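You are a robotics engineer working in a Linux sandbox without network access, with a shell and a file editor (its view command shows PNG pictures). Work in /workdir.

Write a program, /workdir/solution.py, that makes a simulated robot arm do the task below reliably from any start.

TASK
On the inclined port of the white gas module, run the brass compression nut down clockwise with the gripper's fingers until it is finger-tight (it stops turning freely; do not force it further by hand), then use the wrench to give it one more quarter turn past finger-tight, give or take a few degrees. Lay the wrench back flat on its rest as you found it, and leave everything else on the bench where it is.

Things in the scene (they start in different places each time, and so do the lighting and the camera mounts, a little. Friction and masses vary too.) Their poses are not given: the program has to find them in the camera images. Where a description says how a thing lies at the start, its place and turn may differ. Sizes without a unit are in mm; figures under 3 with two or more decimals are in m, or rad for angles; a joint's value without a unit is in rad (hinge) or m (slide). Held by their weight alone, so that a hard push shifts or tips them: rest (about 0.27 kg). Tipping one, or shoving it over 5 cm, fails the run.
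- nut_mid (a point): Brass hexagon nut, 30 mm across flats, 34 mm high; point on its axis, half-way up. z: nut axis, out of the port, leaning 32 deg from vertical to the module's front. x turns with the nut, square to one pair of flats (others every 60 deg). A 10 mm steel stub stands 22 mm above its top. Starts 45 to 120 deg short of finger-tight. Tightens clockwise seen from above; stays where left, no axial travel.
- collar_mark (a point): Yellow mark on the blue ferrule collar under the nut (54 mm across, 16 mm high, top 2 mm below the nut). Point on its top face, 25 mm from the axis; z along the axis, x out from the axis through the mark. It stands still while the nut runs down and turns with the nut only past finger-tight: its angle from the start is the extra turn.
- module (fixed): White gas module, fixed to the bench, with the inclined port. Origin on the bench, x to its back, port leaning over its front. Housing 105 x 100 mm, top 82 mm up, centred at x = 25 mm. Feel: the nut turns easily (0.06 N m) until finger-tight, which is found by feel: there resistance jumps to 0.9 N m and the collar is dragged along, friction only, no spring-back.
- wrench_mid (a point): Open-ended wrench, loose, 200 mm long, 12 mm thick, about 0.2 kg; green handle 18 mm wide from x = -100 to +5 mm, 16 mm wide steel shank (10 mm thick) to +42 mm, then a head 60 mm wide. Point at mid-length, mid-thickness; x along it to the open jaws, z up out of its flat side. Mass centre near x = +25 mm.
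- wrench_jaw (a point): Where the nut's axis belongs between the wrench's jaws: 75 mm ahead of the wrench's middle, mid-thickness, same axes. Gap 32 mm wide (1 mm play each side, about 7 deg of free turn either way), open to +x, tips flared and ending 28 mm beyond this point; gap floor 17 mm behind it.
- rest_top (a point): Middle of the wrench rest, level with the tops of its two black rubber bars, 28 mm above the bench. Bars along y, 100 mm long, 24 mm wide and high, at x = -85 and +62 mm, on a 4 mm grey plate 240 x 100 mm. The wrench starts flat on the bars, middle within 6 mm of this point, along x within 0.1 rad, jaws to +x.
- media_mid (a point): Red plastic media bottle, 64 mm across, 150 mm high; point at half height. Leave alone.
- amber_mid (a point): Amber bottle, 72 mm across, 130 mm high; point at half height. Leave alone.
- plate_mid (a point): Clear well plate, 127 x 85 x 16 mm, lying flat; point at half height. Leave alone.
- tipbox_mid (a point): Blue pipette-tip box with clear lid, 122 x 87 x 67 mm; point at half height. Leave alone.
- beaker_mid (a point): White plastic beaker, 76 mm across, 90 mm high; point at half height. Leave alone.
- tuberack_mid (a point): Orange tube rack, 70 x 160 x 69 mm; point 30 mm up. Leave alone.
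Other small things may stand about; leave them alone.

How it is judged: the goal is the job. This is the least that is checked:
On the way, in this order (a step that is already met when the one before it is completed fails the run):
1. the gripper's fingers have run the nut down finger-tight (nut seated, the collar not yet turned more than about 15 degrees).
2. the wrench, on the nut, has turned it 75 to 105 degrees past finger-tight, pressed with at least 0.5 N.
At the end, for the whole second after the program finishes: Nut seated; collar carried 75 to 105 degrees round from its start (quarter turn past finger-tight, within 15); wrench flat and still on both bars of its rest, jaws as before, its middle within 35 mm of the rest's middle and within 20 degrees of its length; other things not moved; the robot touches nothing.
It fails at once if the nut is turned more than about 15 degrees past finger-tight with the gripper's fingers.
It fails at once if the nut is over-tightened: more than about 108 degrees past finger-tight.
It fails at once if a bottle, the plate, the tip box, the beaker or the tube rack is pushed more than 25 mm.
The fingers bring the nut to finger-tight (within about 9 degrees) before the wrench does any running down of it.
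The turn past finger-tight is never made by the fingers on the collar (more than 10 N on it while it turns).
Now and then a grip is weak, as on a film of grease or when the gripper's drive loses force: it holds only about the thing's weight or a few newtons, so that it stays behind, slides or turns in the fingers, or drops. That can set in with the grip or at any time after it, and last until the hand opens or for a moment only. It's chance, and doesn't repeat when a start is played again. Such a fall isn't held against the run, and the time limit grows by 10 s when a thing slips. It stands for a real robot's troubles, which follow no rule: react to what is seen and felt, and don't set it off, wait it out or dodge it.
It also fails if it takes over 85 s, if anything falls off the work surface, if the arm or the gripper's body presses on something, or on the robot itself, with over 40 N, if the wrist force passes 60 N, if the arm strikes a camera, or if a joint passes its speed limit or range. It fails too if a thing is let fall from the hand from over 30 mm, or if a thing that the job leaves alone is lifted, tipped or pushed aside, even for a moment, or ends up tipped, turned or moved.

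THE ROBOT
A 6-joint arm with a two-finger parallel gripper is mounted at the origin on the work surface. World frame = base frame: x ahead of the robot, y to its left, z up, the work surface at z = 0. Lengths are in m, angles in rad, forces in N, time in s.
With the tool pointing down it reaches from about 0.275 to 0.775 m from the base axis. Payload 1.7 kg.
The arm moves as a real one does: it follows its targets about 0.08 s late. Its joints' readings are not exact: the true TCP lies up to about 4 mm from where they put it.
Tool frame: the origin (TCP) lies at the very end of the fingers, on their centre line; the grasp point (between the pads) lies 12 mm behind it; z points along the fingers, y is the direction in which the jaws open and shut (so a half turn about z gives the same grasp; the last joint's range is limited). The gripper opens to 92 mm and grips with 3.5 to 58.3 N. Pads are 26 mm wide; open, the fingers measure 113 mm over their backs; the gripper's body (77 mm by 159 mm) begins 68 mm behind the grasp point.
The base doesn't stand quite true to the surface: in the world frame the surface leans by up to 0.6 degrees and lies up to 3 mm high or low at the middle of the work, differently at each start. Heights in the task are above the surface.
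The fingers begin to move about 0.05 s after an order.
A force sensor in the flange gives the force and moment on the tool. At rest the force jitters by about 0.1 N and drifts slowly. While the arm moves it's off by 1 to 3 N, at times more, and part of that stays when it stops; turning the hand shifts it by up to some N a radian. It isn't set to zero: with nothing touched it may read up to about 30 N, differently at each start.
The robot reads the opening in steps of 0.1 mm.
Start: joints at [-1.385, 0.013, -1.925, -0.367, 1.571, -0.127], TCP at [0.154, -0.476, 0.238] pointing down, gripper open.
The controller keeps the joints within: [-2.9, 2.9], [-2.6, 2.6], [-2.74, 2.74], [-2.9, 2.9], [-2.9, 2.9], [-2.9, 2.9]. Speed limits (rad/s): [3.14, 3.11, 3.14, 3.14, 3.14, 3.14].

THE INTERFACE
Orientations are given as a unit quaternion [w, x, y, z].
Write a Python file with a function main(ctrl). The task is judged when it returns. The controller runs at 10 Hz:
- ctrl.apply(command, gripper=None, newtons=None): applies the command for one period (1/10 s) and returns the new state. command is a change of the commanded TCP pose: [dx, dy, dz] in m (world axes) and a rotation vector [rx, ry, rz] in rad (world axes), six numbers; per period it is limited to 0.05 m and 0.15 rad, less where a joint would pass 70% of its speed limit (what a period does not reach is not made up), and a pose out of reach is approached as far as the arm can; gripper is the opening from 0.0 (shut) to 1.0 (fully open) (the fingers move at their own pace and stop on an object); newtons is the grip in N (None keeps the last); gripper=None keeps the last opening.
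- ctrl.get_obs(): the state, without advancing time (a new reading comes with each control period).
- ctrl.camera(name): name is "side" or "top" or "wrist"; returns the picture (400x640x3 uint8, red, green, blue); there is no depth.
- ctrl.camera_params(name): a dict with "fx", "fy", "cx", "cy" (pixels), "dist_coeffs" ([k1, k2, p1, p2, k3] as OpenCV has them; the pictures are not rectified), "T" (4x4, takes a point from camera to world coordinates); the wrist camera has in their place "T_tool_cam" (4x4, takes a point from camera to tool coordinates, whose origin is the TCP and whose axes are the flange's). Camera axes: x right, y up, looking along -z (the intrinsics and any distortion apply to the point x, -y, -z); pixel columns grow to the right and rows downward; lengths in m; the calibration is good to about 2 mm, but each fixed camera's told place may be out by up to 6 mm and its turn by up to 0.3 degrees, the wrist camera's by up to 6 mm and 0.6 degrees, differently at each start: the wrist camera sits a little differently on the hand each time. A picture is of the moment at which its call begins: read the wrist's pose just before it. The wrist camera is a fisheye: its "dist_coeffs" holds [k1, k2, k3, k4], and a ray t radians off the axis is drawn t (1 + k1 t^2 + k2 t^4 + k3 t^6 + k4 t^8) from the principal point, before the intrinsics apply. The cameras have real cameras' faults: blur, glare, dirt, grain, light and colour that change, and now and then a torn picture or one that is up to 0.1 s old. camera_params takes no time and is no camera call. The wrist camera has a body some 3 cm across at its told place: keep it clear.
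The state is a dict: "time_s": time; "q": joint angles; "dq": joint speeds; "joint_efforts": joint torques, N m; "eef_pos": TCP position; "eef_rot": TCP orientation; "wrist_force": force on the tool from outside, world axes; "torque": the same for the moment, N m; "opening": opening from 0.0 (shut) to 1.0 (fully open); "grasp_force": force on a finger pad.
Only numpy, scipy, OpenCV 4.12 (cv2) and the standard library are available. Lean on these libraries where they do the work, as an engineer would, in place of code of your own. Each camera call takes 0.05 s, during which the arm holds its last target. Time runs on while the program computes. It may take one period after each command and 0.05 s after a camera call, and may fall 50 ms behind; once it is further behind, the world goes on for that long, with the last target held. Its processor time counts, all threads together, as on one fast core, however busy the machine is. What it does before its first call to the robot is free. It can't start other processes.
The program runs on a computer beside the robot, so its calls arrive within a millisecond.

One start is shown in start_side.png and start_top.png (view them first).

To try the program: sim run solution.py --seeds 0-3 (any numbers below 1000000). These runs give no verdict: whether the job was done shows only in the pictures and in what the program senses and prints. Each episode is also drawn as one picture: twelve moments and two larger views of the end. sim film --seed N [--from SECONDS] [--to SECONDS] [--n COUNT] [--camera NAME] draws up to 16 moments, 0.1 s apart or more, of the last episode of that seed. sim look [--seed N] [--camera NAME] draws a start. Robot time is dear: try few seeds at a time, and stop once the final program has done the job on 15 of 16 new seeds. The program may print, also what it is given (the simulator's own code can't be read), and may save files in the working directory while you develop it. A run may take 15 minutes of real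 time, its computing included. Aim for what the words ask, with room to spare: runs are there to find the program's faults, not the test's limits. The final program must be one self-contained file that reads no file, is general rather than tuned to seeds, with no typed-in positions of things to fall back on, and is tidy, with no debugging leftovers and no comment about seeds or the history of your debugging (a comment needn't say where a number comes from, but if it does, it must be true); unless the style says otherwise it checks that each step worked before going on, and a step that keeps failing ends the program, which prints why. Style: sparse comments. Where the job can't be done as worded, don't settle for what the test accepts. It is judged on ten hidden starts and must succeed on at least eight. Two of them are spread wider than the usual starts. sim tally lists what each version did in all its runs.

View /workdir/start_side.png

View /workdir/start_top.png

```bash
cd /workdir; ls -la; sim --help; sim run --help; sim film --help; sim look --help; nproc; python3 -c "import cv2,scipy,numpy;print(cv2.__version__,scipy.__version__,numpy.__version__)"; python3 -c "import matplotlib"
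```

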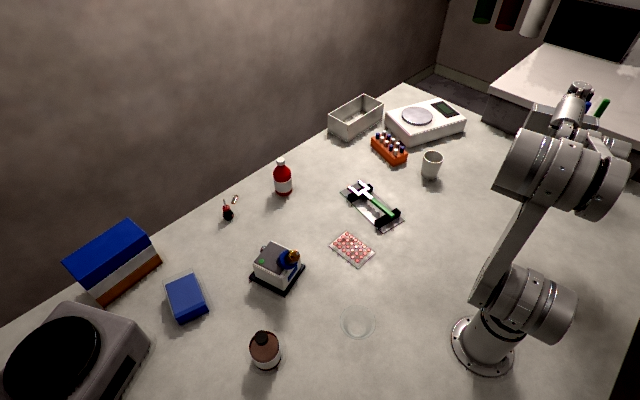

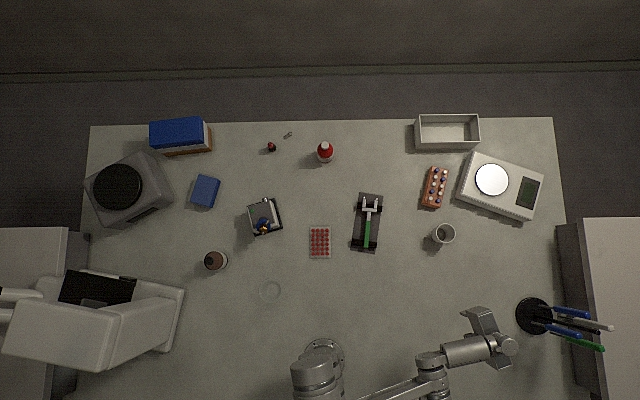

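```text
total 804
drwxr-xr-x  3 agent agent   4096 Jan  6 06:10 .
drwxr-xr-x 23 root  root    4096 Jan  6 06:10 ..
drwxr-xr-x  2 agent agent   4096 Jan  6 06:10 pics
-rw-r--r--  1 agent agent 345225 Jan  1  1970 start_side.png
-rw-r--r--  1 agent agent 461166 Jan  1  1970 start_top.png
usage: sim [-h] {run,look,film,tally} ...

positional arguments:
  {run,look,film,tally}

options:
  -h, --help            show this help message and exit
usage: sim run [-h] [--seeds SEEDS] [--film] program

positional arguments:
  program

options:
  -h, --help     show this help message and exit
  --seeds SEEDS
  --film
usage: sim film [-h] [--seed SEED] [--from START] [--to STOP] [--n N]
                [--camera CAMERA]

options:
  -h, --help       show this help message and exit
  --seed SEED
  --from START
  --to STOP
  --n N
  --camera CAMERA
usage: sim look [-h] [--seed SEED] [--camera CAMERA]

options:
  -h, --help       show this help message and exit
  --seed SEED
  --camera CAMERA
4
4.12.0 1.16.1 2.3.5
Traceback (most recent call last):
  File "<string>", line 1, in <module>
    import matplotlib
ModuleNotFoundError: No module named 'matplotlib'
```

```bash
cd /workdir; mkdir -p dev data; cat > dev/p0.py <<'E'
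import numpy as np, cv2
def main(ctrl):
    np.set_printoptions(precision=4,suppress=True)
    print(ctrl.get_obs())
    for n in ['side','top','wrist']:
        print(n,ctrl.camera_params(n))
    cv2.imwrite('data/w0.png',ctrl.camera('wrist')[:,:,::-1])
E
sim run dev/p0.py --seeds 0; for s in 1 2 3 4 5 6; do sim look --seed $s --camera top; done; ls pics data; sim tally
```

```text
seed 0: ran (1.35 s)
  peaks (forces smoothed over 0.04 s; joint_speed as a share of its limit): {'wrist_N': 0.01, 'joint_speed': 0.0}
  printed:
    {'time_s': 0.0, 'q': array([-1.3848,  0.0133, -1.926 , -0.3672,  1.5708, -0.1268]), 'dq': array([ 0.0009, -0.0003, -0.0011, -0.0005, -0.0014,  0.0001]), 'joint_efforts': array([ -0.0113, -13.2359,  13.1449,  -3.2066,  -0.0079,   0.0106]), 'eef_pos': array([ 0.1538, -0.4755,  0.238 ]), 'eef_rot': array([-0.0005,  0.8086, -0.5883, -0.0005]), 'wrist_force': array([ 2.7473,  4.6218, -7.6995]), 'torque': array([ 0.1573, -0.0197,  0.0449]), 'grasp_force': 0.0, 'opening': 0.9996519469219055}
    side {'fx': 360.09444444444443, 'fy': 359.6388888888889, 'cx': 323.3777777777778, 'cy': 199.73888888888888, 'dist_coeffs': array([-0.0562,  0.0644,  0.0006,  0.0008, -0.0208]), 'T': array([[-0.7077,  0.5137, -0.4849,  0.0397],
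           [-0.7064, -0.5065,  0.4944,  0.5447],
           [ 0.0084,  0.6925,  0.7214,  0.9277],
           [ 0.    ,  0.    ,  0.    ,  1.    ]])}
    top {'fx': 360.09444444444443, 'fy': 359.6388888888889, 'cx': 323.3777777777778, 'cy': 199.73888888888888, 'dist_coeffs': array([-0.0562,  0.0644,  0.0006,  0.0008, -0.0208]), 'T': array([[-0.0073,  0.9876, -0.1571,  0.3858],
           [-1.    , -0.0079, -0.0031, -0.029 ],
           [-0.0043,  0.1571,  0.9876,  1.4301],
           [ 0.    ,  0.    ,  0.    ,  1.    ]])}
    wrist {'fx': 180.91111111111113, 'fy': 161.01111111111112, 'cx': 318.78333333333336, 'cy': 205.5, 'dist_coeffs': array([-0.0148, -0.0311,  0.0097, -0.001 ]), 'T_tool_cam': array([[-0.0006,  0.9714,  0.2374,  0.0664],
           [ 1.    ,  0.0007, -0.0005, -0.0024],
           [-0.0007,  0.2374, -0.9714, -0.161 ],
           [ 0.    ,  0.    ,  0.    ,  1.    ]])}
1 run
picture: /workdir/pics/look_1.png
picture: /workdir/pics/look_2.png
picture: /workdir/pics/look_3.png
picture: /workdir/pics/look_4.png
picture: /workdir/pics/look_5.png
picture: /workdir/pics/look_6.png
data:
w0.png

pics:
look_1.png
look_2.png
look_3.png
look_4.png
look_5.png
look_6.png
version 1, dev/p0.py: 1 runs, on seeds 0; peak wrist force 0 N, highest fall 0 mm, largest shift of a thing to be left alone 0 mm
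The program as it stands hasn't run.
```

```bash
cd /workdir; python3 -c "
import cv2,numpy as np
I=[cv2.imread(f'pics/look_{i}.png') for i in range(1,7)]
print(I[0].shape)
I=[cv2.resize(i[100:330,130:520],None,fx=2,fy=2,interpolation=cv2.INTER_CUBIC) for i in I]
cv2.imwrite('data/m.png',np.vstack([np.hstack(I[k:k+2]) for k in (0,2,4)]))"
```

View /workdir/data/m.png

View /workdir/data/w0.png

```text
(400, 640, 3)
```

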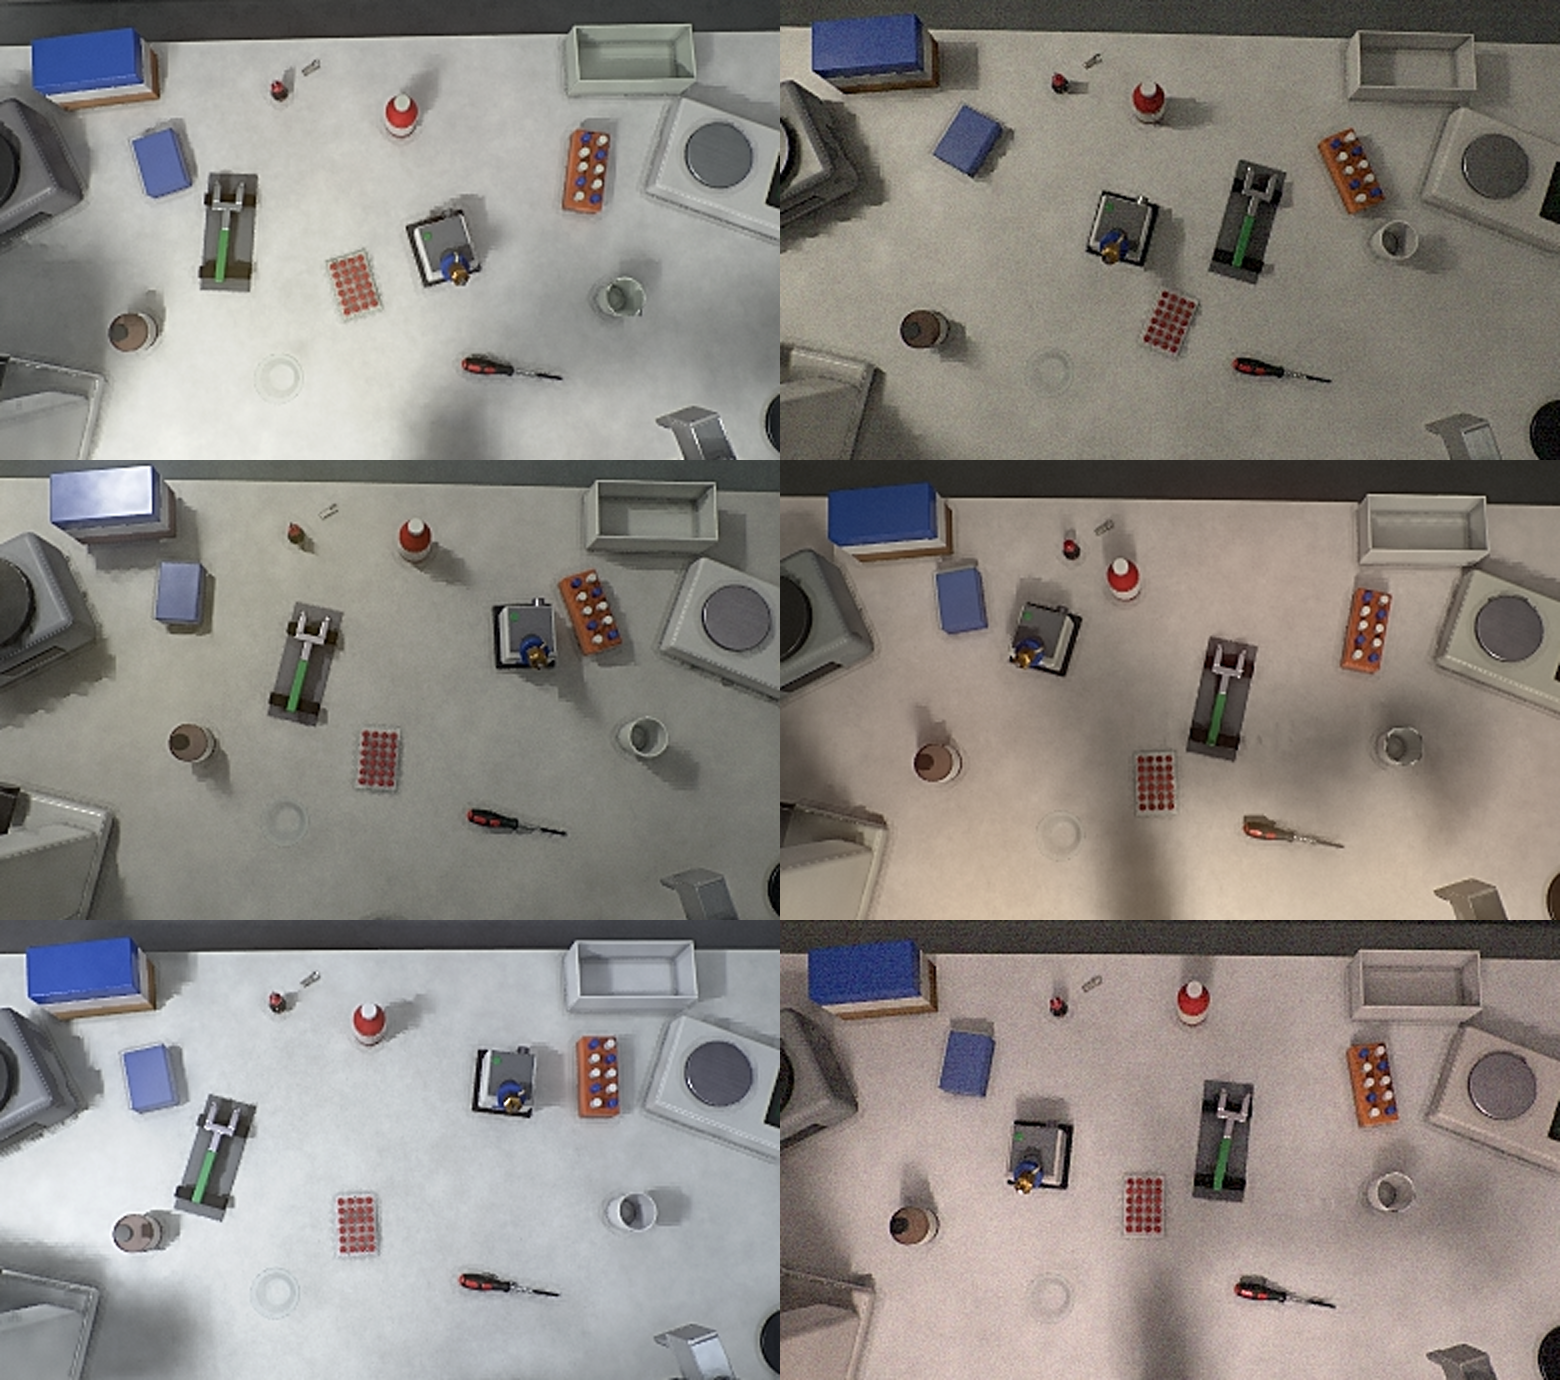

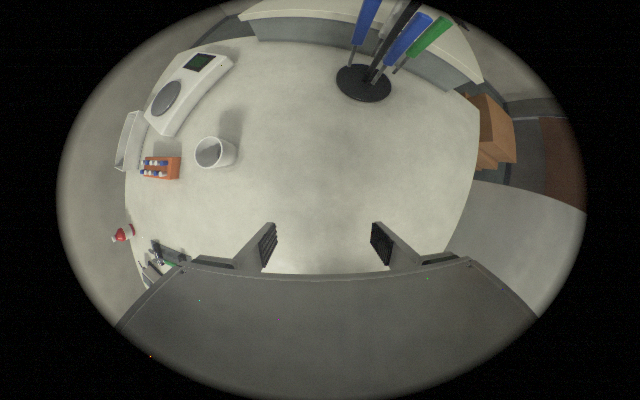

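```bash
cd /workdir; mkdir -p data/look; time (for s in $(seq 0 35); do for c in top side; do sim look --seed $s --camera $c >/dev/null; mv pics/look_$s.png data/look/${c}_$s.png; done; done); python3 -c "
import cv2,numpy as np
I=[cv2.imread(f'data/look/top_{i}.png')[115:315,150:500] for i in range(6,36)]
cv2.imwrite('data/m.png',np.vstack([np.hstack(I[k:k+5]) for k in range(0,30,5)]))"
```

View /workdir/data/m.png

```text
mv: cannot stat 'pics/look_0.png': No such file or directory
mv: cannot stat 'pics/look_0.png': No such file or directory
mv: cannot stat 'pics/look_1.png': No such file or directory
mv: cannot stat 'pics/look_2.png': No such file or directory
mv: cannot stat 'pics/look_3.png': No such file or directory
mv: cannot stat 'pics/look_4.png': No such file or directory
mv: cannot stat 'pics/look_5.png': No such file or directory
mv: cannot stat 'pics/look_6.png': No such file or directory
mv: cannot stat 'pics/look_7.png': No such file or directory
mv: cannot stat 'pics/look_8.png': No such file or directory
mv: cannot stat 'pics/look_9.png': No such file or directory
mv: cannot stat 'pics/look_10.png': No such file or directory
mv: cannot stat 'pics/look_11.png': No such file or directory
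mv: cannot stat 'pics/look_12.png': No such file or directory
mv: cannot stat 'pics/look_13.png': No such file or directory
mv: cannot stat 'pics/look_14.png': No such file or directory
mv: cannot stat 'pics/look_15.png': No such file or directory
mv: cannot stat 'pics/look_16.png': No such file or directory
mv: cannot stat 'pics/look_17.png': No such file or directory
mv: cannot stat 'pics/look_18.png': No such file or directory
mv: cannot stat 'pics/look_19.png': No such file or directory
mv: cannot stat 'pics/look_20.png': No such file or directory
mv: cannot stat 'pics/look_21.png': No such file or directory
mv: cannot stat 'pics/look_22.png': No such file or directory
mv: cannot stat 'pics/look_23.png': No such file or directory
mv: cannot stat 'pics/look_24.png': No such file or directory
mv: cannot stat 'pics/look_25.png': No such file or directory
mv: cannot stat 'pics/look_26.png': No such file or directory
mv: cannot stat 'pics/look_27.png': No such file or directory
mv: cannot stat 'pics/look_28.png': No such file or directory
mv: cannot stat 'pics/look_29.png': No such file or directory
mv: cannot stat 'pics/look_30.png': No such file or directory
mv: cannot stat 'pics/look_31.png': No such file or directory
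mv: cannot stat 'pics/look_32.png': No such file or directory
mv: cannot stat 'pics/look_33.png': No such file or directory
mv: cannot stat 'pics/look_34.png': No such file or directory
mv: cannot stat 'pics/look_35.png': No such file or directory

real	8m1.420s
user	0m7.353s
sys	0m2.853s
```

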